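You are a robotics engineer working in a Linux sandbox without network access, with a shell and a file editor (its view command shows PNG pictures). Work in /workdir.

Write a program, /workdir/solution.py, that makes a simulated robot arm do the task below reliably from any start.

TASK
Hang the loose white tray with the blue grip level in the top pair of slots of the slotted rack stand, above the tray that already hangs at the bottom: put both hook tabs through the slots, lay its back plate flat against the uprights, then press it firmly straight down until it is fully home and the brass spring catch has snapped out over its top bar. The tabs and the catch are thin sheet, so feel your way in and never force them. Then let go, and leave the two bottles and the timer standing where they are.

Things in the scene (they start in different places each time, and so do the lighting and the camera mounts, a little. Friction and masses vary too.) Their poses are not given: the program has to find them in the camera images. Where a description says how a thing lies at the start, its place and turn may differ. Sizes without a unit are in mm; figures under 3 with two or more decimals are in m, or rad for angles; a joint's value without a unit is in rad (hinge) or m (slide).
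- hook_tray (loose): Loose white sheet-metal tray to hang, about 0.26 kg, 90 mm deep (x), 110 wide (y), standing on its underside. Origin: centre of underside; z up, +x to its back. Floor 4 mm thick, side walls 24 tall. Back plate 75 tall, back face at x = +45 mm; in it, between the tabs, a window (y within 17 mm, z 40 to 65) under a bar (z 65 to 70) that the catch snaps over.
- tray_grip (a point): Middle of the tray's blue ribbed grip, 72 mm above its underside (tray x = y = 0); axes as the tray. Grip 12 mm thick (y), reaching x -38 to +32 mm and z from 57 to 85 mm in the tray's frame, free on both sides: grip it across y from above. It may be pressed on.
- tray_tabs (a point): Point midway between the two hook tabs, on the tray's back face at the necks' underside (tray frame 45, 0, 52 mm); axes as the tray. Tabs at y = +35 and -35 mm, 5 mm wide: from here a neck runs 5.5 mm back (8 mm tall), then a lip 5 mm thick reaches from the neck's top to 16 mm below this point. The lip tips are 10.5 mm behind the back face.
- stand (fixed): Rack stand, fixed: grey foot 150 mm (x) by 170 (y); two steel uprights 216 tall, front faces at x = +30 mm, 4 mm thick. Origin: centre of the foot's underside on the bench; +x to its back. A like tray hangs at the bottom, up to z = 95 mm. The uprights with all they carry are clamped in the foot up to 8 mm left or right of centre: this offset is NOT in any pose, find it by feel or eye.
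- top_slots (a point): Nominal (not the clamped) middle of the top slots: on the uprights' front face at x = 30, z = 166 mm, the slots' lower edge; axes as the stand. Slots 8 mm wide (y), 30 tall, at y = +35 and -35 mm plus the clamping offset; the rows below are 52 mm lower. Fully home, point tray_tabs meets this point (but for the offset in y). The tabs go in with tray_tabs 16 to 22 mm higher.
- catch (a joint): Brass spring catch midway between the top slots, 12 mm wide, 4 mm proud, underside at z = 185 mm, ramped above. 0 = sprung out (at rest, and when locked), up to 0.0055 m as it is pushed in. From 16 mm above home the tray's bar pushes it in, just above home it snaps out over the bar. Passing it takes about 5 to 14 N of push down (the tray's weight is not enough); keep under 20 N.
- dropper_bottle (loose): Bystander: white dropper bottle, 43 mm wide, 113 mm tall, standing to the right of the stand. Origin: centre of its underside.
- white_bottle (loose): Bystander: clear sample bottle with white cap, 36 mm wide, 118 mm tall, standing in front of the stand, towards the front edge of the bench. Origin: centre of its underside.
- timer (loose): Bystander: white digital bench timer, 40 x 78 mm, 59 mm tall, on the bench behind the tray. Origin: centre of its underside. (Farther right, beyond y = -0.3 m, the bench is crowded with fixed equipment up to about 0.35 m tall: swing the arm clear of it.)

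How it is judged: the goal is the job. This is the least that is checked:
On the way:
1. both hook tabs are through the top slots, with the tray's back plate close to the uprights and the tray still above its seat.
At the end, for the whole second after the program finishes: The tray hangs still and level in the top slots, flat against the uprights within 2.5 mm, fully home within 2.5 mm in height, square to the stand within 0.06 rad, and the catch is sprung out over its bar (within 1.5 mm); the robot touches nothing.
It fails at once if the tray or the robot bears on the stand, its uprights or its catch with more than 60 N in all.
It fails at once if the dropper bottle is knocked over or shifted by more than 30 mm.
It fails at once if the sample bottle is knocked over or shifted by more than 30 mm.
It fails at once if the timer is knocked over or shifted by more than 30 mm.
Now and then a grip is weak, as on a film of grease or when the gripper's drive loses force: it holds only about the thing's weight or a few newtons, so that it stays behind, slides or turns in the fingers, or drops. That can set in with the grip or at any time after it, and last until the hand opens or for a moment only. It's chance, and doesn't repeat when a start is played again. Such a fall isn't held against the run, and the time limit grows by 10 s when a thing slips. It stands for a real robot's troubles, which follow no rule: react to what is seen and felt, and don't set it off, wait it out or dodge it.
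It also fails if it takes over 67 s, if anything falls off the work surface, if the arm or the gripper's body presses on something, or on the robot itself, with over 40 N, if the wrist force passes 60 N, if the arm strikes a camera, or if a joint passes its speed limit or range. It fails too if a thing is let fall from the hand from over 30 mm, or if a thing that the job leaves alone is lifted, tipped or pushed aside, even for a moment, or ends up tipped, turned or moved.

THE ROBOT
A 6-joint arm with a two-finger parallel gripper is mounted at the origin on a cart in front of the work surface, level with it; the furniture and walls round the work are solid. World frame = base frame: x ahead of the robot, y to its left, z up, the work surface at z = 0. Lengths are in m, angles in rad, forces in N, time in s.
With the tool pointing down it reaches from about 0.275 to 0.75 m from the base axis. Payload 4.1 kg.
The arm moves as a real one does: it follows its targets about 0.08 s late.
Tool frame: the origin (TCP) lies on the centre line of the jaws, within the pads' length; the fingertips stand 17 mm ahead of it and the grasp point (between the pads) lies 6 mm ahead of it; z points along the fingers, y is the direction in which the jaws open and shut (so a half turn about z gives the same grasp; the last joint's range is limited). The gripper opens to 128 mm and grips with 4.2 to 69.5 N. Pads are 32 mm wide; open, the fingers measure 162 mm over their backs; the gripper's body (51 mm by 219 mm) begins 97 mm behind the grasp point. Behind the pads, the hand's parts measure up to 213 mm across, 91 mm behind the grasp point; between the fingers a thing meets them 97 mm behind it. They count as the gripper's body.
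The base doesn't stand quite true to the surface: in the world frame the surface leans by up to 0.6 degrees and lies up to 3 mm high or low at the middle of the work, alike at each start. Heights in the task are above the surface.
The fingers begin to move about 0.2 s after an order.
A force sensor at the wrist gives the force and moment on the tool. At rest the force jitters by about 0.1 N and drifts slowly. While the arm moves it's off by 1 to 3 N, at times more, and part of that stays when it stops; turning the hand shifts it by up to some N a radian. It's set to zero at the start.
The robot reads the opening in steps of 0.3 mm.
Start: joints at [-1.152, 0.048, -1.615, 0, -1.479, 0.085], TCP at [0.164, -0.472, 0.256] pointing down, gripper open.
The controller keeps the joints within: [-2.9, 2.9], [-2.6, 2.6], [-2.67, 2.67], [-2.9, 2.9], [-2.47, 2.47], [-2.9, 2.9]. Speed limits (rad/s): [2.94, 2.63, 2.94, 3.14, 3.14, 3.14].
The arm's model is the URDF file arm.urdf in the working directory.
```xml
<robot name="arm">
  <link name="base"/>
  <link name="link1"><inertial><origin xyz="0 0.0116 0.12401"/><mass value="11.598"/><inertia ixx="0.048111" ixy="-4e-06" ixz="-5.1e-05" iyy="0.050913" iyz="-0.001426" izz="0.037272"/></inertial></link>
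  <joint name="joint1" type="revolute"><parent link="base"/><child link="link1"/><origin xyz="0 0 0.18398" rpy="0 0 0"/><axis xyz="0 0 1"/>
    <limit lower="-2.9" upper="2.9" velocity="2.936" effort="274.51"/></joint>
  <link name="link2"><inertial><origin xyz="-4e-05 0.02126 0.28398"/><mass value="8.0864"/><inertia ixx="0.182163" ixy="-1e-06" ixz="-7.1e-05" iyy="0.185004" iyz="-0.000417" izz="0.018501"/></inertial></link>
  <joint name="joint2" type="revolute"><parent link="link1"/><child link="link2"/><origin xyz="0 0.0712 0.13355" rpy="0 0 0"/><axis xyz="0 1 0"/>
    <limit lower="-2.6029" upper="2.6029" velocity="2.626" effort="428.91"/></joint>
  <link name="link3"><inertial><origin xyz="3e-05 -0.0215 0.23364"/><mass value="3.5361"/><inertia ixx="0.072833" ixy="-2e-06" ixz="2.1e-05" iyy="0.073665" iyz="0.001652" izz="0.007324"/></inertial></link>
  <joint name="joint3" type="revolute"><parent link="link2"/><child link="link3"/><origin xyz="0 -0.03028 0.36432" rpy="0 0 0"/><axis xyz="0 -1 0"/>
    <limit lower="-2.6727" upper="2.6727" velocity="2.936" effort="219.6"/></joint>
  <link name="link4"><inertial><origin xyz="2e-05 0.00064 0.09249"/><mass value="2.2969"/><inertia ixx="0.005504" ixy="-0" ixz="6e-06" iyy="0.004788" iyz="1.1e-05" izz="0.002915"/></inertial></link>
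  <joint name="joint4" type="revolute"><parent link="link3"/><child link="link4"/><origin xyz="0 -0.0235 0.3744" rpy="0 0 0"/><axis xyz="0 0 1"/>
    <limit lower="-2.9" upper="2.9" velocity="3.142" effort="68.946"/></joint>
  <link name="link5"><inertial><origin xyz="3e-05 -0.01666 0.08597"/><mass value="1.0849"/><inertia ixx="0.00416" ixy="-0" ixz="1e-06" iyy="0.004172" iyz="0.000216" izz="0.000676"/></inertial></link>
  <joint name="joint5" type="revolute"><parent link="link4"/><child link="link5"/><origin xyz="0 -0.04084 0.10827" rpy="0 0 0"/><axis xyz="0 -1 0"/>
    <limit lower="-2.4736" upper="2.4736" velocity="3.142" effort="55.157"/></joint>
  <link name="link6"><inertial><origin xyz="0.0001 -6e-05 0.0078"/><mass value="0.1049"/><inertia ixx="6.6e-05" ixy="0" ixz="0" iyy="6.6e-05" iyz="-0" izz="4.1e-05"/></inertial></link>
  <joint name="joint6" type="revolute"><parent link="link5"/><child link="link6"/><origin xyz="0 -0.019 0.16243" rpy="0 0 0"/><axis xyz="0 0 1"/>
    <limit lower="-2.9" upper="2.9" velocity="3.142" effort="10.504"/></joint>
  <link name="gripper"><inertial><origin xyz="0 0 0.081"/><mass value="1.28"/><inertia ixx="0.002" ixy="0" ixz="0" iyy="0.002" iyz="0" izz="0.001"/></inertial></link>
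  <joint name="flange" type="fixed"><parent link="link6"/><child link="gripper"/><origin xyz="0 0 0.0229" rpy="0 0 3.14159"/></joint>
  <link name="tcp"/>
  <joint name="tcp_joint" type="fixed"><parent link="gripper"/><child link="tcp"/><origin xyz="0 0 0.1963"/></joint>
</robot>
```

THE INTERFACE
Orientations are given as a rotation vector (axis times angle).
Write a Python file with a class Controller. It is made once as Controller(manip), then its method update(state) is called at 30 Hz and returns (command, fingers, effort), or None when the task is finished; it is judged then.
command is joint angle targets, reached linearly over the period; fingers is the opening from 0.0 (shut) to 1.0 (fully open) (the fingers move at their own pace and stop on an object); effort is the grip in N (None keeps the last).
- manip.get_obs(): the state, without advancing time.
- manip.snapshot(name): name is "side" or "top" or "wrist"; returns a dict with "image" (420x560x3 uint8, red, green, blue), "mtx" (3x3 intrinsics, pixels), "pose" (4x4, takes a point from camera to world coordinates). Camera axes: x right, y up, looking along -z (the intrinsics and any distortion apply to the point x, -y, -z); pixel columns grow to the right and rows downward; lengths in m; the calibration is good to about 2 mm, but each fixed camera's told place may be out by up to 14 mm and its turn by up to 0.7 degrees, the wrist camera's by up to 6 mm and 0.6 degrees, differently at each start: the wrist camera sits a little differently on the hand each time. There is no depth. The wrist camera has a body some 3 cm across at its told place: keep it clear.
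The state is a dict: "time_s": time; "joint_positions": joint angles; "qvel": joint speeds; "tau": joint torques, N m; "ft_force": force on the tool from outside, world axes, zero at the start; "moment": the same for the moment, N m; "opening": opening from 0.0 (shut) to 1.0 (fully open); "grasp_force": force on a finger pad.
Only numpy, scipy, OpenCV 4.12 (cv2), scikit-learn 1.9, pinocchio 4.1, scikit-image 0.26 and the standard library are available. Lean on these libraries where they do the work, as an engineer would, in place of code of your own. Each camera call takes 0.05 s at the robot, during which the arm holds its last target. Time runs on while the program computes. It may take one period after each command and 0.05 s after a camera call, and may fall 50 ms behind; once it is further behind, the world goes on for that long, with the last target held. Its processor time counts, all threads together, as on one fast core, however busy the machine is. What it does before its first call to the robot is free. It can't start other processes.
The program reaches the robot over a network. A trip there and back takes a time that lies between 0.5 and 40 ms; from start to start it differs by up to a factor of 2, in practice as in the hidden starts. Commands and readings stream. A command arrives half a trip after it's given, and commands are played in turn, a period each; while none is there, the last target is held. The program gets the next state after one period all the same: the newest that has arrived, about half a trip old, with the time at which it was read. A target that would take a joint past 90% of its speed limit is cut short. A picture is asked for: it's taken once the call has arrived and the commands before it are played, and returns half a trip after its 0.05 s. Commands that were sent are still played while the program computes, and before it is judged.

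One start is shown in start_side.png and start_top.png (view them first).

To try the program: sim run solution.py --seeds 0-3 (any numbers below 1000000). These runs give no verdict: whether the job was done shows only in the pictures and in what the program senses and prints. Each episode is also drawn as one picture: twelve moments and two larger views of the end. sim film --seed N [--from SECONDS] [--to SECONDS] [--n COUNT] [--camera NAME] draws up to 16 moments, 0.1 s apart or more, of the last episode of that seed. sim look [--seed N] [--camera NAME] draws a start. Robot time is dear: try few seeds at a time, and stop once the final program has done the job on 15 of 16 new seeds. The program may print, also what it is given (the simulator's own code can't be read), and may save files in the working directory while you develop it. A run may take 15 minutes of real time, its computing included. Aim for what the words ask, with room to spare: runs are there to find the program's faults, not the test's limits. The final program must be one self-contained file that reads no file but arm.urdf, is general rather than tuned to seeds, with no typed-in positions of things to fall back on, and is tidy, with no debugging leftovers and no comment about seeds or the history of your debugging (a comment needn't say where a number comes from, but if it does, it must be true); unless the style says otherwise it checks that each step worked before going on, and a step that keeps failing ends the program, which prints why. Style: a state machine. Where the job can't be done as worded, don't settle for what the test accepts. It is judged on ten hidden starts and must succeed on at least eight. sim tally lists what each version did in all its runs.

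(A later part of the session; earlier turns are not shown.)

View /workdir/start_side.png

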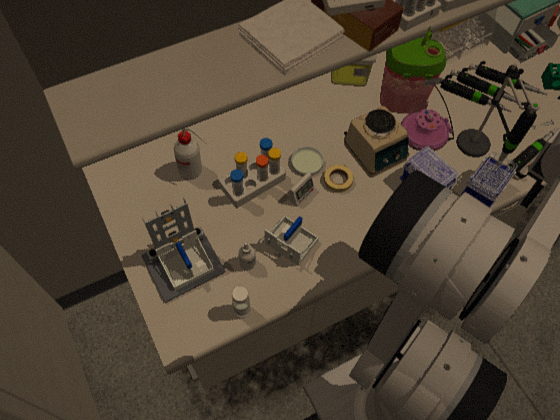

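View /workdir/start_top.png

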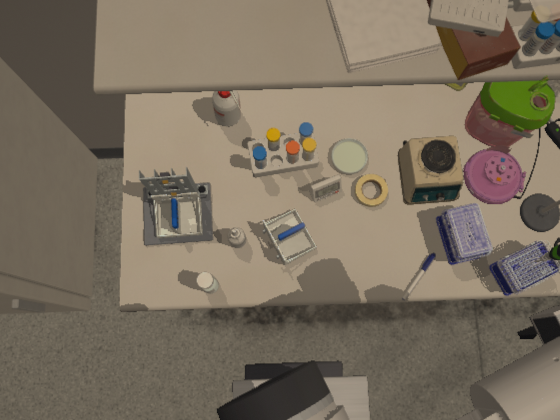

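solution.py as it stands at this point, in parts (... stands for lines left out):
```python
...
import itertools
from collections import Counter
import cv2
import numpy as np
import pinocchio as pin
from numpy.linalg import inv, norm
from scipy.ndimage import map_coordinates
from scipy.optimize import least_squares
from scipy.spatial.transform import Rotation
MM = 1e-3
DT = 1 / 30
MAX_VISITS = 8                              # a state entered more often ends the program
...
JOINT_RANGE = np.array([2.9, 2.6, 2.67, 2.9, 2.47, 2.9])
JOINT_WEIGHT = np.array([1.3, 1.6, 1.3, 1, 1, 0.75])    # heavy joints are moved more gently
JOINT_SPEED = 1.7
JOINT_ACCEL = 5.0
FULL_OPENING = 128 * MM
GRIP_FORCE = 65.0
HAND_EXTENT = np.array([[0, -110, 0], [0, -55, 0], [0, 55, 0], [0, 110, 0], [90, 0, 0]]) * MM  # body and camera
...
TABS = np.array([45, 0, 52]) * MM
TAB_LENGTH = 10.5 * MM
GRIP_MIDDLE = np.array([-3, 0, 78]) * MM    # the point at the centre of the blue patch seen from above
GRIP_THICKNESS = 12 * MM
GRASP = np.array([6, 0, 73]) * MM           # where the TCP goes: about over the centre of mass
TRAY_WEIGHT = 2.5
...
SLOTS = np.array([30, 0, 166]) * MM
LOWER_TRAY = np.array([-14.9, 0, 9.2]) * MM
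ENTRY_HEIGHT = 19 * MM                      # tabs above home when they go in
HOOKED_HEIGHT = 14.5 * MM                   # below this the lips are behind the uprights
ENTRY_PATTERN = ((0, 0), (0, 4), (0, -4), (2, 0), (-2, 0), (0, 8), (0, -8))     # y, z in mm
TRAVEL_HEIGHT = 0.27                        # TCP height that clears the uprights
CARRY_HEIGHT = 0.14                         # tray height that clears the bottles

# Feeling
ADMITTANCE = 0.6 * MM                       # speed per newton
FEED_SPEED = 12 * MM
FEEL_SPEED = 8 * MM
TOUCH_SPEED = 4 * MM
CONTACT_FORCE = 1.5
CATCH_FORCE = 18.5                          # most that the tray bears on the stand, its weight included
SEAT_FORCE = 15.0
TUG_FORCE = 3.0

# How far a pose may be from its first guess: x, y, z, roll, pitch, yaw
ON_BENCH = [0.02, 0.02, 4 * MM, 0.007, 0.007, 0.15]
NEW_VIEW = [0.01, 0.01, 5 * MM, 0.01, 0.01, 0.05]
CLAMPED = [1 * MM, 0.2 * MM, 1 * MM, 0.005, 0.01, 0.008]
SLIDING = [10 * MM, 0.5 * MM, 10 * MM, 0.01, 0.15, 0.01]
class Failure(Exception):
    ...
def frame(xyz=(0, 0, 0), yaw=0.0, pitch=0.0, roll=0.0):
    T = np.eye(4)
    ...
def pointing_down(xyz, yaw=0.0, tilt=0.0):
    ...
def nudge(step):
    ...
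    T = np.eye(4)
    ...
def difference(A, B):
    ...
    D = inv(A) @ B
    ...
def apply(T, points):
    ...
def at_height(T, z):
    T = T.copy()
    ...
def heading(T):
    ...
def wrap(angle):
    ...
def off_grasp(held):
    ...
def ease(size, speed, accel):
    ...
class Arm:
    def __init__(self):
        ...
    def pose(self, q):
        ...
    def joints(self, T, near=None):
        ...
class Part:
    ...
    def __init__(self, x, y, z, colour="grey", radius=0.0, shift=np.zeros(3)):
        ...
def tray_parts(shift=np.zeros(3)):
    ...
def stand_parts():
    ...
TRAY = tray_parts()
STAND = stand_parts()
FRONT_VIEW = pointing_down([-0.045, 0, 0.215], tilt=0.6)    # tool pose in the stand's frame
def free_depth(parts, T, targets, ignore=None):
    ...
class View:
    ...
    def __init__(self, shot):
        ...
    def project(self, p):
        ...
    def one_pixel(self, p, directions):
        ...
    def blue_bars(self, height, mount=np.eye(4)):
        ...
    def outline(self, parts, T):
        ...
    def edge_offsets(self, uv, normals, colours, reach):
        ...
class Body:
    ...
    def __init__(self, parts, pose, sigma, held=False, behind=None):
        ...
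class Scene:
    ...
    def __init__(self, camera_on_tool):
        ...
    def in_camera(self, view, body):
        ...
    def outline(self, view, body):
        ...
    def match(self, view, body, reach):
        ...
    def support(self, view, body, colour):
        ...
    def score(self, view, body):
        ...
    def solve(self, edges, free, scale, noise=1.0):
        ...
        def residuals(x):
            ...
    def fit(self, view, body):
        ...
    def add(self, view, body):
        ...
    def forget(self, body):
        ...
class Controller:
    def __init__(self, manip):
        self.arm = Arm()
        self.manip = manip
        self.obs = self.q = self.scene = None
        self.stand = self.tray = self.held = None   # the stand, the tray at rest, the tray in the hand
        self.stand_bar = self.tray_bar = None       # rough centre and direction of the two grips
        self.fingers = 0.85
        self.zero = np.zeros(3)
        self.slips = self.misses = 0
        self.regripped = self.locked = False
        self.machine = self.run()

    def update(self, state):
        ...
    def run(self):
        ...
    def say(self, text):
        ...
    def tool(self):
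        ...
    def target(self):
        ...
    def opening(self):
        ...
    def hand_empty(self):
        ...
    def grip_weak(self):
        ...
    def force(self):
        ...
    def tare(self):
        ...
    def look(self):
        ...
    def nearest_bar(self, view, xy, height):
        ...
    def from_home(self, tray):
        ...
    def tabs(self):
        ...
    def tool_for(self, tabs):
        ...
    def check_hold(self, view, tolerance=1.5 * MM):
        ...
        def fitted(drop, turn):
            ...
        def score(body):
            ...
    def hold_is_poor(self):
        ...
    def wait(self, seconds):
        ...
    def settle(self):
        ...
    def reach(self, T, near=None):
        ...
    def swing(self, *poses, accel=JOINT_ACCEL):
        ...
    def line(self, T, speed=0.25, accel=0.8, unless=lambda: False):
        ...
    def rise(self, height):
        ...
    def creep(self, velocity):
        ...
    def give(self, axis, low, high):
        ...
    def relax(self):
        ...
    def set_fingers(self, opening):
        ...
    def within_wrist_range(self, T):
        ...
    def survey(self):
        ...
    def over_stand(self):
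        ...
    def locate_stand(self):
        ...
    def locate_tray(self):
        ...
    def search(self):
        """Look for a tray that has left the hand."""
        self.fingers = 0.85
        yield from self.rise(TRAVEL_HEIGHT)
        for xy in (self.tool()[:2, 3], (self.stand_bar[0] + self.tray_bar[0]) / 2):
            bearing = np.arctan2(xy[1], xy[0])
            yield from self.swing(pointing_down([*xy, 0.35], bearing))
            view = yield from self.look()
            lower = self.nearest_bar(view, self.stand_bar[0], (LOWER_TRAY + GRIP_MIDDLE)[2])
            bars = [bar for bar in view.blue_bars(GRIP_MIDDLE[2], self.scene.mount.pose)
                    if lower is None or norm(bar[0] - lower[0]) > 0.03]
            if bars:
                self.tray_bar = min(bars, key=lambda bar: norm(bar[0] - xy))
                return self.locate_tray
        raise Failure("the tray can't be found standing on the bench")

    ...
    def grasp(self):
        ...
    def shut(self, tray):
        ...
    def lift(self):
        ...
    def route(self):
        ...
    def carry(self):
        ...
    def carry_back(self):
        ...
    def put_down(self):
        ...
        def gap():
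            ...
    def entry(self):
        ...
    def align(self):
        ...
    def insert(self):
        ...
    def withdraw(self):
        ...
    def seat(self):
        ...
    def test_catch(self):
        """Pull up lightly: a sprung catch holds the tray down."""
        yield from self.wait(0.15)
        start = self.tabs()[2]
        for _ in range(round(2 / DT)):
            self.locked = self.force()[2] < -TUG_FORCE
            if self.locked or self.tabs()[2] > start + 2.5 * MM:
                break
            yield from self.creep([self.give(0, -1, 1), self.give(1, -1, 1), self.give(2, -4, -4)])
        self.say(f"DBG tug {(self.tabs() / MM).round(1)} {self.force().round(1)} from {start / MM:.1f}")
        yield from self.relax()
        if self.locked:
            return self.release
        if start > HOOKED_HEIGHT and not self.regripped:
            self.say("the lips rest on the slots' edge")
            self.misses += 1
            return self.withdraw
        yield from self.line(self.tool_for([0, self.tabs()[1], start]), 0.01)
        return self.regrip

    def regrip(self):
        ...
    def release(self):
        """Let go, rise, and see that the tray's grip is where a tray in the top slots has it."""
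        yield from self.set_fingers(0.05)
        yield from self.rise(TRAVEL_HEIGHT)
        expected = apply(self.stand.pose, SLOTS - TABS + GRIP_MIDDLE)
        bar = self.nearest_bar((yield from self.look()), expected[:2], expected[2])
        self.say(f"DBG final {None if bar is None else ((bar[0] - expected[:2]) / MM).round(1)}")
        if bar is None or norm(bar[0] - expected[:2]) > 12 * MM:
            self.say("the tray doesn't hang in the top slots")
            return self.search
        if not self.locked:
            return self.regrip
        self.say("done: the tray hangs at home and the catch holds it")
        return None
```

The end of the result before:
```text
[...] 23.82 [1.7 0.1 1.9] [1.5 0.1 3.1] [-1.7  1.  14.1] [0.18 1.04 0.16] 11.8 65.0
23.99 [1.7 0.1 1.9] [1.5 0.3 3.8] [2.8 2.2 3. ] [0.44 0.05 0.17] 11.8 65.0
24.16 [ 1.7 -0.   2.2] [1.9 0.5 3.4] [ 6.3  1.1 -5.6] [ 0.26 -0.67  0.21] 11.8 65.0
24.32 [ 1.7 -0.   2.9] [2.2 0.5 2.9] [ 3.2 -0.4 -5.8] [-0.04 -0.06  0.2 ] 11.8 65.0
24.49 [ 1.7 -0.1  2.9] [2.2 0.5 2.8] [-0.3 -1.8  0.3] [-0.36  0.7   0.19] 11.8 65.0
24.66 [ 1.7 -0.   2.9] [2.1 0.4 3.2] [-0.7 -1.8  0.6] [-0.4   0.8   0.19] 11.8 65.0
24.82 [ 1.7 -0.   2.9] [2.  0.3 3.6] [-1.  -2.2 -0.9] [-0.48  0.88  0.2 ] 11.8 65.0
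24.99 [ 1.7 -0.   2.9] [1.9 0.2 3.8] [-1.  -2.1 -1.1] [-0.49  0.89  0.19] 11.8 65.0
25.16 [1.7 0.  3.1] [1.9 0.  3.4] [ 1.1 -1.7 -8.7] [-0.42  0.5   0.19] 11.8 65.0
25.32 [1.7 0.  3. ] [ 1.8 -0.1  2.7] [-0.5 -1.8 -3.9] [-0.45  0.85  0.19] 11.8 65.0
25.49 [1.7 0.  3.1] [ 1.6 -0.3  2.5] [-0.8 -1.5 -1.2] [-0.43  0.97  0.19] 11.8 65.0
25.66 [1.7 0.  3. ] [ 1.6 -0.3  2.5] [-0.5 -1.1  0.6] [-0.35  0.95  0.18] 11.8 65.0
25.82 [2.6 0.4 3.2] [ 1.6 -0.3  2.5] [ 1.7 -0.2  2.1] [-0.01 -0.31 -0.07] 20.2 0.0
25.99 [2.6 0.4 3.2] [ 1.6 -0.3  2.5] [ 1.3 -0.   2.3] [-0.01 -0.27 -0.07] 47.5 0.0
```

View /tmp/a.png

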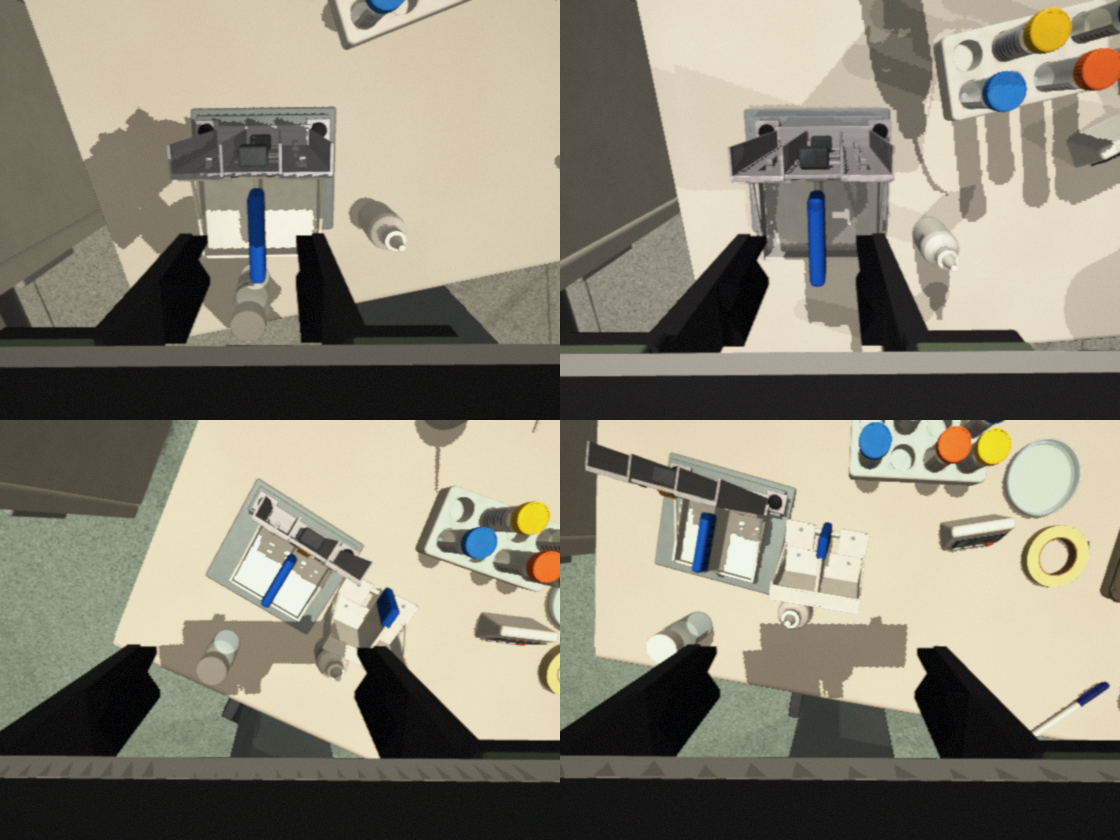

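```bash
cd /workdir; python - <<'E'
import re
s=open('solution.py').read()
s=''.join(l for l in s.splitlines(True) if 'DBG' not in l)
def rep(a,b):
    global s
    assert s.count(a)==1,(s.count(a),a)
    s=s.replace(a,b)
rep("self.give(2, -4, -4)])\n        yield from self.relax()","self.give(2, -5, -5)])\n        yield from self.relax()")
rep("for _ in range(round(2 / DT)):\n            self.locked","for _ in range(round(3 / DT)):\n            self.locked")
rep("CATCH_FORCE = 18.5 ","CATCH_FORCE = 18.0 ")
rep('''        self.fingers = 0.85
        yield from self.rise(TRAVEL_HEIGHT)
''','''        yield from self.rise(TRAVEL_HEIGHT)
        self.fingers = 0.85
''')
open('solution.py','w').write(s)
E
cat solution.py
```

```text
"""Hang the loose tray in the top slots of the rack stand.

The top camera finds the two blue grips roughly. The wrist camera then fits outline models
of the stand and the tray, and corrects its own mount while doing so. The tabs are brought
in and pressed home by feel. Controller is a state machine: each state is a generator that
yields once per control period and returns the next state.
"""
import itertools
from collections import Counter

import cv2
import numpy as np
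import pinocchio as pin
from numpy.linalg import inv, norm
from scipy.ndimage import map_coordinates
from scipy.optimize import least_squares
from scipy.spatial.transform import Rotation

MM = 1e-3
DT = 1 / 30
MAX_VISITS = 8                              # a state entered more often ends the program

# The robot
JOINT_RANGE = np.array([2.9, 2.6, 2.67, 2.9, 2.47, 2.9])
JOINT_WEIGHT = np.array([1.3, 1.6, 1.3, 1, 1, 0.75])    # heavy joints are moved more gently
JOINT_SPEED = 1.7
JOINT_ACCEL = 5.0
FULL_OPENING = 128 * MM
GRIP_FORCE = 65.0
HAND_EXTENT = np.array([[0, -110, 0], [0, -55, 0], [0, 55, 0], [0, 110, 0], [90, 0, 0]]) * MM  # body and camera

# The tray, in its own frame
TABS = np.array([45, 0, 52]) * MM
TAB_LENGTH = 10.5 * MM
GRIP_MIDDLE = np.array([-3, 0, 78]) * MM    # the point at the centre of the blue patch seen from above
GRIP_THICKNESS = 12 * MM
GRASP = np.array([6, 0, 73]) * MM           # where the TCP goes: about over the centre of mass
TRAY_WEIGHT = 2.5

# The stand, in a frame centred on its uprights, so that the clamping offset is part of its pose
SLOTS = np.array([30, 0, 166]) * MM
LOWER_TRAY = np.array([-14.9, 0, 9.2]) * MM
ENTRY_HEIGHT = 19 * MM                      # tabs above home when they go in
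HOOKED_HEIGHT = 14.5 * MM                   # below this the lips are behind the uprights
ENTRY_PATTERN = ((0, 0), (0, 4), (0, -4), (2, 0), (-2, 0), (0, 8), (0, -8))     # y, z in mm
TRAVEL_HEIGHT = 0.27                        # TCP height that clears the uprights
CARRY_HEIGHT = 0.14                         # tray height that clears the bottles

# Feeling
ADMITTANCE = 0.6 * MM                       # speed per newton
FEED_SPEED = 12 * MM
FEEL_SPEED = 8 * MM
TOUCH_SPEED = 4 * MM
CONTACT_FORCE = 1.5
CATCH_FORCE = 18.0                          # most that the tray bears on the stand, its weight included
SEAT_FORCE = 15.0
TUG_FORCE = 3.0

# How far a pose may be from its first guess: x, y, z, roll, pitch, yaw
ON_BENCH = [0.02, 0.02, 4 * MM, 0.007, 0.007, 0.15]
NEW_VIEW = [0.01, 0.01, 5 * MM, 0.01, 0.01, 0.05]
CLAMPED = [1 * MM, 0.2 * MM, 1 * MM, 0.005, 0.01, 0.008]
SLIDING = [10 * MM, 0.5 * MM, 10 * MM, 0.01, 0.15, 0.01]


class Failure(Exception):
    """The job can't go on; the message says why."""


# ---------------------------------------------------------------- geometry

def frame(xyz=(0, 0, 0), yaw=0.0, pitch=0.0, roll=0.0):
    T = np.eye(4)
    T[:3, :3] = Rotation.from_euler("ZYX", [yaw, pitch, roll]).as_matrix()
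    T[:3, 3] = xyz
    return T


def pointing_down(xyz, yaw=0.0, tilt=0.0):
    """Tool pose with the fingers down, tilted towards the camera's side by tilt."""
    return frame(xyz, yaw, -tilt, np.pi)


def nudge(step):
    """Transform from a shift and a rotation vector."""
    T = np.eye(4)
    T[:3, :3] = pin.exp3(np.asarray(step[3:], float))
    T[:3, 3] = step[:3]
    return T


def difference(A, B):
    """The step for which A @ nudge(step) is B."""
    D = inv(A) @ B
    return np.r_[D[:3, 3], pin.log3(D[:3, :3])]


def apply(T, points):
    return points @ T[:3, :3].T + T[:3, 3]


def at_height(T, z):
    T = T.copy()
    T[2, 3] = z
    return T


def heading(T):
    return np.arctan2(T[1, 0], T[0, 0])


def wrap(angle):
    return (angle + np.pi) % (2 * np.pi) - np.pi


def off_grasp(held):
    """How far a tray with this pose in the tool frame is from the planned grasp, in its own axes."""
    return difference(pointing_down([0, 0, 0]), held @ frame(GRASP))


def ease(size, speed, accel):
    """Minimum-jerk progress from 0 to 1, one value per period, for a move within these limits."""
    duration = max(1.875 * size / speed, np.sqrt(5.8 * size / accel), 0.2)
    u = np.linspace(0, 1, int(np.ceil(duration / DT)) + 1)[1:]
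    return u ** 3 * (10 - 15 * u + 6 * u ** 2)


class Arm:
    def __init__(self):
        self.model = pin.buildModelFromUrdf("arm.urdf")
        self.data = self.model.createData()
        self.tcp = self.model.getFrameId("tcp")

    def pose(self, q):
        pin.framesForwardKinematics(self.model, self.data, q)
        return self.data.oMf[self.tcp].homogeneous.copy()

    def joints(self, T, near=None):
        """Joint angles for tool pose T, or None if it is out of reach."""
        if near is None:
            bearing = np.arctan2(T[1, 3], T[0, 3])
            q = np.array([bearing, 0, -1.6, 0, -1.5, wrap(bearing - heading(T))])
        else:
            q = near.copy()
        for _ in range(50):
            error = difference(self.pose(q), T)
            if norm(error) < 1e-6:
                if near is None:
                    q[5] = wrap(q[5])
                return q if (np.abs(q) < JOINT_RANGE - 0.02).all() else None
            J = pin.computeFrameJacobian(self.model, self.data, q, self.tcp, pin.LOCAL)
            q += np.clip(np.linalg.solve(J.T @ J + 1e-6 * np.eye(6), J.T @ error), -0.3, 0.3)
        return None


# ---------------------------------------------------------------- outline models

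class Part:
    """A box (ranges in mm), perhaps with rounded edges. Without a colour it only hides others."""

    def __init__(self, x, y, z, colour="grey", radius=0.0, shift=np.zeros(3)):
        self.box = np.sort(np.array([x, y, z], float)) * MM + shift[:, None]
        self.colour = colour
        r = radius * MM
        self.vertices = np.array(list(itertools.product(*(self.box + [r, -r]))))
        if radius:
            ball = np.array([d for d in itertools.product(range(-2, 3), repeat=3) if any(d)], float)
            ball /= norm(ball, axis=1)[:, None]
            sides = np.sign(self.vertices - self.vertices.mean(0))
            self.vertices = np.vstack([corner + r * ball[(ball * side >= 0).all(1)]
                                       for corner, side in zip(self.vertices, sides)])


def tray_parts(shift=np.zeros(3)):
    """The grip first, then the floor, the walls, the back plate and the tabs."""
    sheets = [((-44.2, 45), (-55, 55), (0, 4)),
              ((-44.2, -42), (-55, 55), (4, 22.5)),
              ((41.5, 45), (-17, 17), (4, 40)),
              ((41.5, 45), (-17, 17), (65, 70))]
    for s in (-1, 1):
        sheets += [((41.5, 45), (17 * s, 55 * s), (4, 74.7)),
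                   ((-42, 41.5), (52.8 * s, 55 * s), (4, 22.5)),
                   ((45, 50.5), (32.5 * s, 37.5 * s), (52, 60)),
                   ((50.5, 55.5), (32.5 * s, 37.5 * s), (36, 60))]
    grip = Part((-38, 32), (-6, 6), (56.3, 86), "blue", 4.5, shift)
    return [grip] + [Part(*sheet, shift=shift) for sheet in sheets]


def stand_parts():
    """The lower tray, the two catches, the plate and housing between the uprights, the foot, the uprights."""
    parts = tray_parts(LOWER_TRAY)
    parts += [Part((26, 32), (-6, 6), (186, 193), "brass"),
              Part((26, 32), (-6, 6), (80.8, 89.2), "brass"),
              Part((32, 35), (-17, 17), (8, 214), None),
              Part((35, 56), (-10, 10), (70, 200), None),
              Part((-75, 75), (-77, 77), (0, 8), None)]
    for s in (-1, 1):
        parts += [Part((30, 34), (17 * s, 31 * s), (8, 216)),
                  Part((30, 34), (39 * s, 51.6 * s), (8, 216)),
                  Part((34, 54), (49.6 * s, 51.6 * s), (8, 216), None),
                  Part((34, 54), (17 * s, 19 * s), (8, 216), None)]
        parts += [Part((30, 34), (31 * s, 39 * s), z) for z in ((92, 114), (144, 166), (196, 216))]
    return parts


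TRAY = tray_parts()
STAND = stand_parts()
FRONT_VIEW = pointing_down([-0.045, 0, 0.215], tilt=0.6)    # tool pose in the stand's frame


# ---------------------------------------------------------------- vision

def free_depth(parts, T, targets, ignore=None):
    """How far beyond each target (camera frame) its ray runs before it meets a part of a body at T."""
    eye = inv(T)[:3, 3]
    boxes = np.array([part.box for part in parts]) - eye[:, None]
    t = boxes[None] / (targets @ T[:3, :3] + 1e-12)[:, None, :, None]
    near = np.minimum(t[..., 0], t[..., 1]).max(2)
    far = np.maximum(t[..., 0], t[..., 1]).min(2)
    near[near >= far] = np.inf
    if ignore is not None:
        near[np.arange(len(targets)), ignore] = np.inf
    return (near.min(1) - 1) * -targets[:, 2]


class View:
    """One picture with its camera data."""

    def __init__(self, shot):
        self.K, self.told = shot["mtx"], shot["pose"]
        rgb = shot["image"].astype(np.float32)
        black = np.percentile(rgb[::4, ::4], 1, axis=(0, 1)).astype(np.float32)     # glare lifts it
        r, g, b = cv2.split(cv2.GaussianBlur(rgb, None, 0.6) - black)
        self.blue = ((b > 1.5 * r + 12) & (b > 1.2 * g + 5) & (g > 1.15 * r)).astype(np.uint8)
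        self.azure = g - r      # high on the grips, low on the violet and the grey-blue things about
        dark = cv2.erode((np.maximum(g, b) < 32).astype(np.uint8), np.ones((5, 5)))
        self.hand = cv2.dilate(dark, np.ones((11, 11)))
        self.hand[345:] = 1     # the gripper's body fills the bottom of a wrist picture
        patch = cv2.GaussianBlur(cv2.morphologyEx(self.blue, cv2.MORPH_CLOSE, np.ones((5, 5))) * 100.0, None, 1)
        r, g, b = cv2.split(rgb ** 2 / 255)     # edges are placed in roughly linear light
        self.coarse = {"blue": patch}
        self.fine = {"grey": (r + g + b) / 3, "blue": 0.25 * b - r, "brass": r - b}

    def project(self, p):
        return np.c_[self.K[0, 2] - self.K[0, 0] * p[:, 0] / p[:, 2],
                     self.K[1, 2] + self.K[1, 1] * p[:, 1] / p[:, 2]]

    def one_pixel(self, p, directions):
        """The shifts that move points p one pixel along these image directions."""
        return np.c_[directions * [-1, 1], np.zeros(len(p))] * p[:, 2:] / self.K[0, 0]

    def blue_bars(self, height, mount=np.eye(4)):
        """Centre and direction of each blue patch that has a grip's size if it lies at that height."""
        count, labels, stats, _ = cv2.connectedComponentsWithStats(self.blue)
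        camera = self.told @ mount
        bars = []
        for i in range(1, count):
            if stats[i, cv2.CC_STAT_AREA] < 50:
                continue
            v, u = np.nonzero(labels == i)
            rays = np.c_[u, v, np.ones(len(u))] @ inv(self.K).T * [1, -1, -1] @ camera[:3, :3].T
            xy = camera[:2, 3] + rays[:, :2] * (height - camera[2, 3]) / rays[:, 2:]
            spread, axes = np.linalg.eigh(np.cov(xy.T))
            width, length = np.sqrt(12 * np.abs(spread))
            if 0.055 < length < 0.095 and 0.006 < width < 0.45 * length and self.azure[v, u].mean() > 8:
                bars.append((xy.mean(0), np.arctan(axes[1, 1] / (axes[0, 1] or 1e-9))))
        return bars

    def outline(self, parts, T):
        """Visible outline of a body with pose T in the camera: points, pixels, normals, colours."""
        points, normals, owner = [], [], []
        for i, part in enumerate(parts):
            if part.colour is None:
                continue
            uv = self.project(apply(T, part.vertices))
            ring = cv2.convexHull(uv.astype(np.float32), returnPoints=False)[:, 0]
            ring = np.r_[ring, ring[0]]
            sides = np.diff(uv[ring], axis=0)
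            length = norm(sides, axis=1) + 1e-9
            ends = np.r_[0, np.cumsum(length)]
            along = np.arange(0.5, min(ends[-1], 3000), 4.0 if part.colour == "grey" else 2.0)
            k = np.searchsorted(ends, along) - 1
            u = (along - ends[k]) / length[k]
            if len(part.vertices) == 8:
                off_corner = np.minimum(u, 1 - u) * length[k] > 1.5
                k, u = k[off_corner], u[off_corner]
            a, b = part.vertices[ring[k]], part.vertices[ring[k + 1]]
            points.append(a + u[:, None] * (b - a))
            normals.append(np.c_[sides[k, 1], -sides[k, 0]] / length[k, None])
            owner += [i] * len(k)
        points, normals = np.vstack(points), np.vstack(normals)
        colours = np.array([parts[i].colour for i in owner])
        seen = apply(T, points)
        uv = self.project(seen)
        outward = self.one_pixel(seen, normals)
        keep = free_depth(parts, T, seen + outward, owner) > np.where(colours == "grey", 6 * MM, -2 * MM)
        keep &= free_depth(parts, T, seen - outward, owner) > -3 * MM
        keep &= (uv > 6).all(1) & (uv < np.array(self.hand.shape[::-1]) - 7).all(1)
        keep[keep] = self.hand[uv[keep, 1].astype(int), uv[keep, 0].astype(int)] == 0
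        return points[keep], uv[keep], normals[keep], colours[keep]

    def edge_offsets(self, uv, normals, colours, reach):
        """Distance along each normal to the likeliest image edge within reach pixels, or NaN.

        A long reach follows the blue patch alone, a short one all edges.
        """
        s = np.arange(-reach - 1, reach + 1.01, 0.5)
        tangents = normals[:, ::-1] * [1, -1]
        xy = (uv[:, None, None] + s[:, None, None] * normals[:, None, None]
              + np.array([-1, 0, 1])[:, None] * tangents[:, None, None])
        profile = np.zeros(xy.shape[:2])
        for name, channel in (self.coarse if reach > 6 else self.fine).items():
            m = colours == name
            profile[m] = map_coordinates(channel, [xy[m, ..., 1], xy[m, ..., 0]],
                                         order=1, mode="nearest").mean(2)
        slope = profile[:, :-2] - profile[:, 2:]
        grey = colours == "grey"
        slope[grey] = np.abs(slope[grey])
        before, here, after, s = slope[:, :-2], slope[:, 1:-1], slope[:, 2:], s[2:-2]
        floor = 1.0 + 0.03 * np.abs(profile).mean(1, keepdims=True)
        peak = (here >= before) & (here > after) & (here > floor)
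        strength = np.sqrt(np.minimum(np.abs(here), np.where(grey[:, None], 3 * floor, np.inf)))
        score = peak * strength * np.exp(-(s / reach) ** 2)
        best = np.arange(len(uv)), score.argmax(1)
        before, here, after = before[best], here[best], after[best]
        offset = s[best[1]] + 0.25 * (before - after) / np.minimum(before - 2 * here + after, -1e-6)
        return np.where(score[best] > 0, offset, np.nan)


class Body:
    """A pose to be estimated, with a prior. A held body's pose is in the tool frame."""

    def __init__(self, parts, pose, sigma, held=False, behind=None):
        self.parts, self.held, self.behind = parts, held, behind
        self.pose = self.prior = pose
        self.sigma = np.array(sigma)


class Scene:
    """Fits bodies, and the error of the wrist camera's mount, to edges in wrist pictures."""

    def __init__(self, camera_on_tool):
        self.camera_on_tool = camera_on_tool
        self.mount = Body(None, np.eye(4), [4 * MM] * 3 + [0.008] * 3)
< truncated lines 345-599 >
...     return np.clip(ADMITTANCE * (f - np.clip(f, low, high)), -FEEL_SPEED, FEEL_SPEED)

    def relax(self):
        """Take the load off the stand."""
        for _ in range(30):
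            if norm(self.force()) < 2.5:
                break
            yield from self.creep([self.give(axis, 0, 0) for axis in range(3)])

    def set_fingers(self, opening):
        self.fingers = opening / FULL_OPENING
        yield from self.wait(0.3)
        for _ in range(30):
            before = self.opening()
            yield from self.wait(0.1)
            if abs(self.opening() - before) < 0.4 * MM:
                break

    def within_wrist_range(self, T):
        """T, or the nearest pose turned about the vertical that the last joint can make."""
        for turn in sorted(np.arange(-0.4, 0.41, 0.02), key=abs):
            turned = T @ frame(yaw=turn)
            q = self.arm.joints(turned)
            if q is not None and abs(q[5]) < JOINT_RANGE[5] - 0.05:
                return turned
        raise Failure("the tray is out of the arm's reach")

    # ------------------------------------------------------------ states: finding things

    def survey(self):
        """Find the two grips from above. The stand's is the left one."""
        self.scene = Scene(inv(self.tool()) @ self.manip.snapshot("wrist")["pose"])
        bars = [bar for bar in View(self.manip.snapshot("top")).blue_bars(0.085) if 0.275 < norm(bar[0]) < 0.78]
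        if len(bars) < 2:
            yield from self.wait(0.3)
            return self.survey
        self.stand_bar, self.tray_bar = sorted(bars, key=lambda bar: -bar[0][1])[:2]
        x, y = self.tool()[:2, 3]
        clear = frame(yaw=np.arctan2(y, x) + 0.15) @ pointing_down([0.38, 0, 0.36])
        yield from self.swing(clear, self.over_stand())
        return self.locate_stand

    def over_stand(self):
        return frame([*self.stand_bar[0], 0], self.stand_bar[1]) @ pointing_down([-0.06, 0, TRAVEL_HEIGHT])

    def locate_stand(self):
        """Fit the stand from above and from the front."""
        middle = LOWER_TRAY + GRIP_MIDDLE
        above = yield from self.look()
        bar = self.nearest_bar(above, self.stand_bar[0], middle[2])
        if bar is None:
            return self.locate_stand
        self.stand_bar = bar
        self.stand = Body(STAND, frame([*bar[0], middle[2]], bar[1]) @ frame(-middle), ON_BENCH)
        self.scene.edges.clear()
        self.scene.add(above, self.stand)
        yield from self.swing(self.stand.pose @ FRONT_VIEW)
        front = yield from self.look()
        self.scene.add(front, self.stand)
        yield from self.swing(self.over_stand())
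        self.scene.add((yield from self.look()), self.stand)
        if min(self.scene.support(front, self.stand, colour) for colour in ("blue", "brass", "grey")) < 0.5:
            return self.locate_stand
        return self.locate_tray

    def locate_tray(self):
        """Look at the tray from across its grip, and tell its back from its front."""
        xy, yaw = self.tray_bar
        side = min((yaw + np.pi / 2, yaw - np.pi / 2), key=lambda a: abs(wrap(a)))
        near_stand = norm(xy - apply(self.stand.pose, SLOTS)[:2]) < 0.18
        across = frame([*xy, 0], side) @ pointing_down([-0.02, 0, TRAVEL_HEIGHT if near_stand else 0.19])
        yield from self.swing(at_height(across, TRAVEL_HEIGHT), across)
        view = yield from self.look()
        bar = self.nearest_bar(view, xy, GRIP_MIDDLE[2])
        if bar is None:
            return self.search
        guesses = [self.scene.fit(view, Body(TRAY, frame([*bar[0], GRIP_MIDDLE[2]], bar[1] + turn)
                                             @ frame(-GRIP_MIDDLE), ON_BENCH)) for turn in (0, np.pi)]
        scores = [self.scene.support(view, guess, "grey") for guess in guesses]
        self.tray = guesses[np.argmax(scores)]
        if max(scores) < 0.5 or self.scene.support(view, self.tray, "blue") < 0.6:
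            self.say("the tray doesn't seem to stand on its underside")
            return self.search
        self.scene.add(view, self.tray)
        x, y, _ = apply(inv(self.stand.pose) @ self.tray.pose, HAND_EXTENT).T
        if ((np.abs(x - 0.04) < 0.04) & (np.abs(y) < 0.08)).any():
            raise Failure("the tray stands too close to the uprights to be grasped")
        return self.grasp

    def search(self):
        """Look for a tray that has left the hand."""
        yield from self.rise(TRAVEL_HEIGHT)
        self.fingers = 0.85
        for xy in (self.tool()[:2, 3], (self.stand_bar[0] + self.tray_bar[0]) / 2):
            bearing = np.arctan2(xy[1], xy[0])
            yield from self.swing(pointing_down([*xy, 0.35], bearing))
            view = yield from self.look()
            lower = self.nearest_bar(view, self.stand_bar[0], (LOWER_TRAY + GRIP_MIDDLE)[2])
            bars = [bar for bar in view.blue_bars(GRIP_MIDDLE[2], self.scene.mount.pose)
                    if lower is None or norm(bar[0] - lower[0]) > 0.03]
            if bars:
                self.tray_bar = min(bars, key=lambda bar: norm(bar[0] - xy))
                return self.locate_tray
        raise Failure("the tray can't be found standing on the bench")

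    # ------------------------------------------------------------ states: fetching the tray

    def grasp(self):
        """Measure the tray once more from straight above, go down and shut the fingers on its grip.

        Where the last joint can't turn far enough, the shutting fingers turn the tray the rest of the way.
        """
        self.fingers = 0.6
        yield from self.swing(self.within_wrist_range(self.tray.pose @ pointing_down(GRASP + [0, 0, 0.065])))
        view = yield from self.look()
        self.scene.add(view, self.tray)
        if self.scene.support(view, self.tray, "blue") < 0.7 or self.scene.support(view, self.tray, "grey") < 0.4:
            self.scene.forget(self.tray)
            return self.search
        self.fingers = 0.35
        yield from self.line(self.within_wrist_range(self.tray.pose @ pointing_down(GRASP)), 0.15)
        if not (yield from self.shut(self.tray.pose)):
            yield from self.set_fingers(0.06)
            return self.search
        return self.lift

    def shut(self, tray):
        """Shut the fingers on the tray at this pose; returns whether its grip is between them."""
        yield from self.settle()
        yield from self.tare()
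        off = off_grasp(inv(self.tool()) @ tray) * [1, 0, 1, 0, 1, 0]   # the pads centre it and square it
        yield from self.set_fingers(0)
        self.held = Body(TRAY, pointing_down([0, 0, 0]) @ nudge(off) @ frame(-GRASP), CLAMPED, held=True)
        self.slips, self.regripped, self.locked = 0, False, False
        return abs(self.opening() - GRIP_THICKNESS) < 2.5 * MM

    def lift(self):
        """Lift a little and see that the tray comes along, then go up to the carrying height."""
        yield from self.line(frame([0, 0, 0.012]) @ self.target(), 0.1, 0.3)
        view = yield from self.look()
        if self.check_hold(view, 3 * MM) != "firm" or self.grip_weak():
            return self.put_down
        self.scene.add(view, self.held)
        yield from self.line(at_height(self.target(), CARRY_HEIGHT + GRASP[2]), unless=self.grip_weak)
        stopped_short = self.target()[2, 3] < CARRY_HEIGHT + GRASP[2] - MM
        if self.check_hold((yield from self.look())) != "firm" or self.grip_weak() or stopped_short:
            return self.put_down
        return self.carry

    def route(self):
        """Way points at carrying height: beside the stand, and in front of its uprights."""
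        side = self.from_home(self.tray.pose)[1]
        height = CARRY_HEIGHT - (SLOTS - TABS)[2]
        return [self.tool_for([-0.045, np.sign(side) * 0.15, height]), self.tool_for([-0.03, 0, height])]

    def carry(self):
        yield from self.swing(*self.route(), accel=3.0)
        return self.search if self.hand_empty() else self.align

    def carry_back(self):
        beside, front = self.route()
        yield from self.line(front)
        yield from self.swing(beside, self.within_wrist_range(
            at_height(self.tray.pose, CARRY_HEIGHT) @ inv(self.held.pose)), accel=3.0)
        self.check_hold((yield from self.look()))
        return self.put_down

    def put_down(self):
        """Set the tray back where it stood, and open the hand for a fresh grasp."""
        bench = self.tray.pose[2, 3]

        def gap():
            return apply(self.target() @ self.held.pose, TRAY[1].vertices)[:, 2].min() - bench

        if gap() > 0.03 and not self.hand_empty():
            yield from self.line(frame([0, 0, 0.025 - gap()]) @ self.target())
            yield from self.settle()
        yield from self.tare()
        while gap() > -2 * MM and self.force()[2] < TRAY_WEIGHT and not self.hand_empty():
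            yield from self.creep([0, 0, -FEEL_SPEED * (3 if gap() > 6 * MM else 1)])
        fell = gap() > 0.02
        yield from self.set_fingers(0.06)
        if fell:
            return self.search
        yield from self.rise(GRASP[2] + 0.065)
        hand = self.tool()
        bar = self.nearest_bar((yield from self.look()), hand[:2, 3], GRIP_MIDDLE[2])
        if bar is None:
            return self.search
        yaw = min((bar[1], bar[1] + np.pi), key=lambda a: abs(wrap(a - heading(hand))))
        self.tray = Body(TRAY, frame([*bar[0], bench + GRIP_MIDDLE[2]], yaw) @ frame(-GRIP_MIDDLE), ON_BENCH)
        return self.grasp

    # ------------------------------------------------------------ states: hanging the tray

    def entry(self):
        """Tab position just short of the slots; it steps through a small pattern after each miss."""
        y, z = ENTRY_PATTERN[self.misses % len(ENTRY_PATTERN)]
        return np.array([-TAB_LENGTH - 5 * MM, y * MM, ENTRY_HEIGHT + z * MM])

    def align(self):
        """Bring the tabs in front of the slots and see that the tray still sits in the fingers."""
        yield from self.line(self.tool_for(self.entry()), 0.08, 0.2)
        hold = self.check_hold((yield from self.look()))
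        if hold == "lost":
            return self.search if self.hand_empty() else self.carry_back
        if hold == "slipped":
            return self.carry_back if self.hold_is_poor() else self.align
        yield from self.tare()
        return self.insert

    def insert(self):
        """Feed the tabs through the slots, giving way sideways, until the back plate is felt to touch."""
        while True:
            x = self.tabs()[0]
            if self.hand_empty():
                return self.release
            if self.force()[0] < -CONTACT_FORCE or x > 4 * MM:
                break
            contact_due = abs(x + TAB_LENGTH + 0.8 * MM) < 1.7 * MM or x > -2.5 * MM
            yield from self.creep([TOUCH_SPEED if contact_due else FEED_SPEED,
                                   self.give(1, -0.5, 0.5), self.give(2, -0.8, 0.8)])
        if x < -4 * MM:
            self.say("the tabs have met the uprights")
            self.misses += 1
            return self.withdraw
        return self.seat

    def withdraw(self):
        """Back the tabs out of the slots, or off the uprights."""
        for _ in range(round(4 / DT)):
            x, _, z = self.tabs()
            if self.hand_empty():
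                return self.release
            if x < -TAB_LENGTH - 2.5 * MM:
                return self.align
            too_low = x > -4 * MM and z < ENTRY_HEIGHT - 1.5 * MM
            yield from self.creep([self.give(0, 4, 4) if self.force()[0] > 1 else -FEEL_SPEED,
                                   self.give(1, -0.5, 0.5),
                                   self.give(2, -4, -4) if too_low else self.give(2, -0.8, 0.8)])
        self.say("the tray is hooked in already")
        return self.seat

    def seat(self):
        """Press down, with the back plate kept lightly on the uprights, until the tray stops.

        Once the tray has been regripped its height is known only roughly, and the feel alone tells.
        """
        heights = []
        for _ in range(round(9 / DT)):
            x, _, z = self.tabs()
            heights.append(z)
            past_catch = z < 3 * MM and not self.regripped
            goal, patience = (SEAT_FORCE, 8) if past_catch else (CATCH_FORCE, 30)
            if self.force()[2] > goal - 2 and len(heights) > patience and heights[-patience] - z < 0.3 * MM:
                yield from self.relax()
                return self.test_catch
            if self.hand_empty() or z < (4 if self.grip_weak() else -12 if self.regripped else -5) * MM:
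                break
            yield from self.creep([self.give(0, -7, -2.5 if x < 3 * MM else 0), self.give(1, -0.7, 0.7),
                                   self.give(2, goal, goal)])
        self.say("the fingers slide on the grip")
        yield from self.relax()
        return self.release if self.hand_empty() else self.regrip

    def test_catch(self):
        """Pull up lightly: a sprung catch holds the tray down."""
        yield from self.wait(0.15)
        start = self.tabs()[2]
        for _ in range(round(3 / DT)):
            self.locked = self.force()[2] < -TUG_FORCE
            if self.locked or self.tabs()[2] > start + 2.5 * MM:
                break
            yield from self.creep([self.give(0, -1, 1), self.give(1, -1, 1), self.give(2, -5, -5)])
        yield from self.relax()
        if self.locked:
            return self.release
        if start > HOOKED_HEIGHT and not self.regripped:
            self.say("the lips rest on the slots' edge")
            self.misses += 1
            return self.withdraw
        yield from self.line(self.tool_for([0, self.tabs()[1], start]), 0.01)
        return self.regrip

    def regrip(self):
        """Take a fresh grasp on the tray while it hangs on its tabs, somewhere above home."""
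        yield from self.set_fingers(0.03)
        pose = self.stand.pose @ frame(SLOTS - TABS + [0, 0, HOOKED_HEIGHT / 2])
        yield from self.line(pose @ pointing_down(GRASP), 0.15, 0.5)
        gripped = yield from self.shut(pose)
        self.zero[2] -= TRAY_WEIGHT     # the tare was taken without the tray
        self.regripped = True
        return self.seat if gripped else self.release

    def release(self):
        """Let go, rise, and see that the tray's grip is where a tray in the top slots has it."""
        yield from self.set_fingers(0.05)
        yield from self.rise(TRAVEL_HEIGHT)
        expected = apply(self.stand.pose, SLOTS - TABS + GRIP_MIDDLE)
        bar = self.nearest_bar((yield from self.look()), expected[:2], expected[2])
        if bar is None or norm(bar[0] - expected[:2]) > 12 * MM:
            self.say("the tray doesn't hang in the top slots")
            return self.search
        if not self.locked:
            return self.regrip
        self.say("done: the tray hangs at home and the catch holds it")
        return None
```

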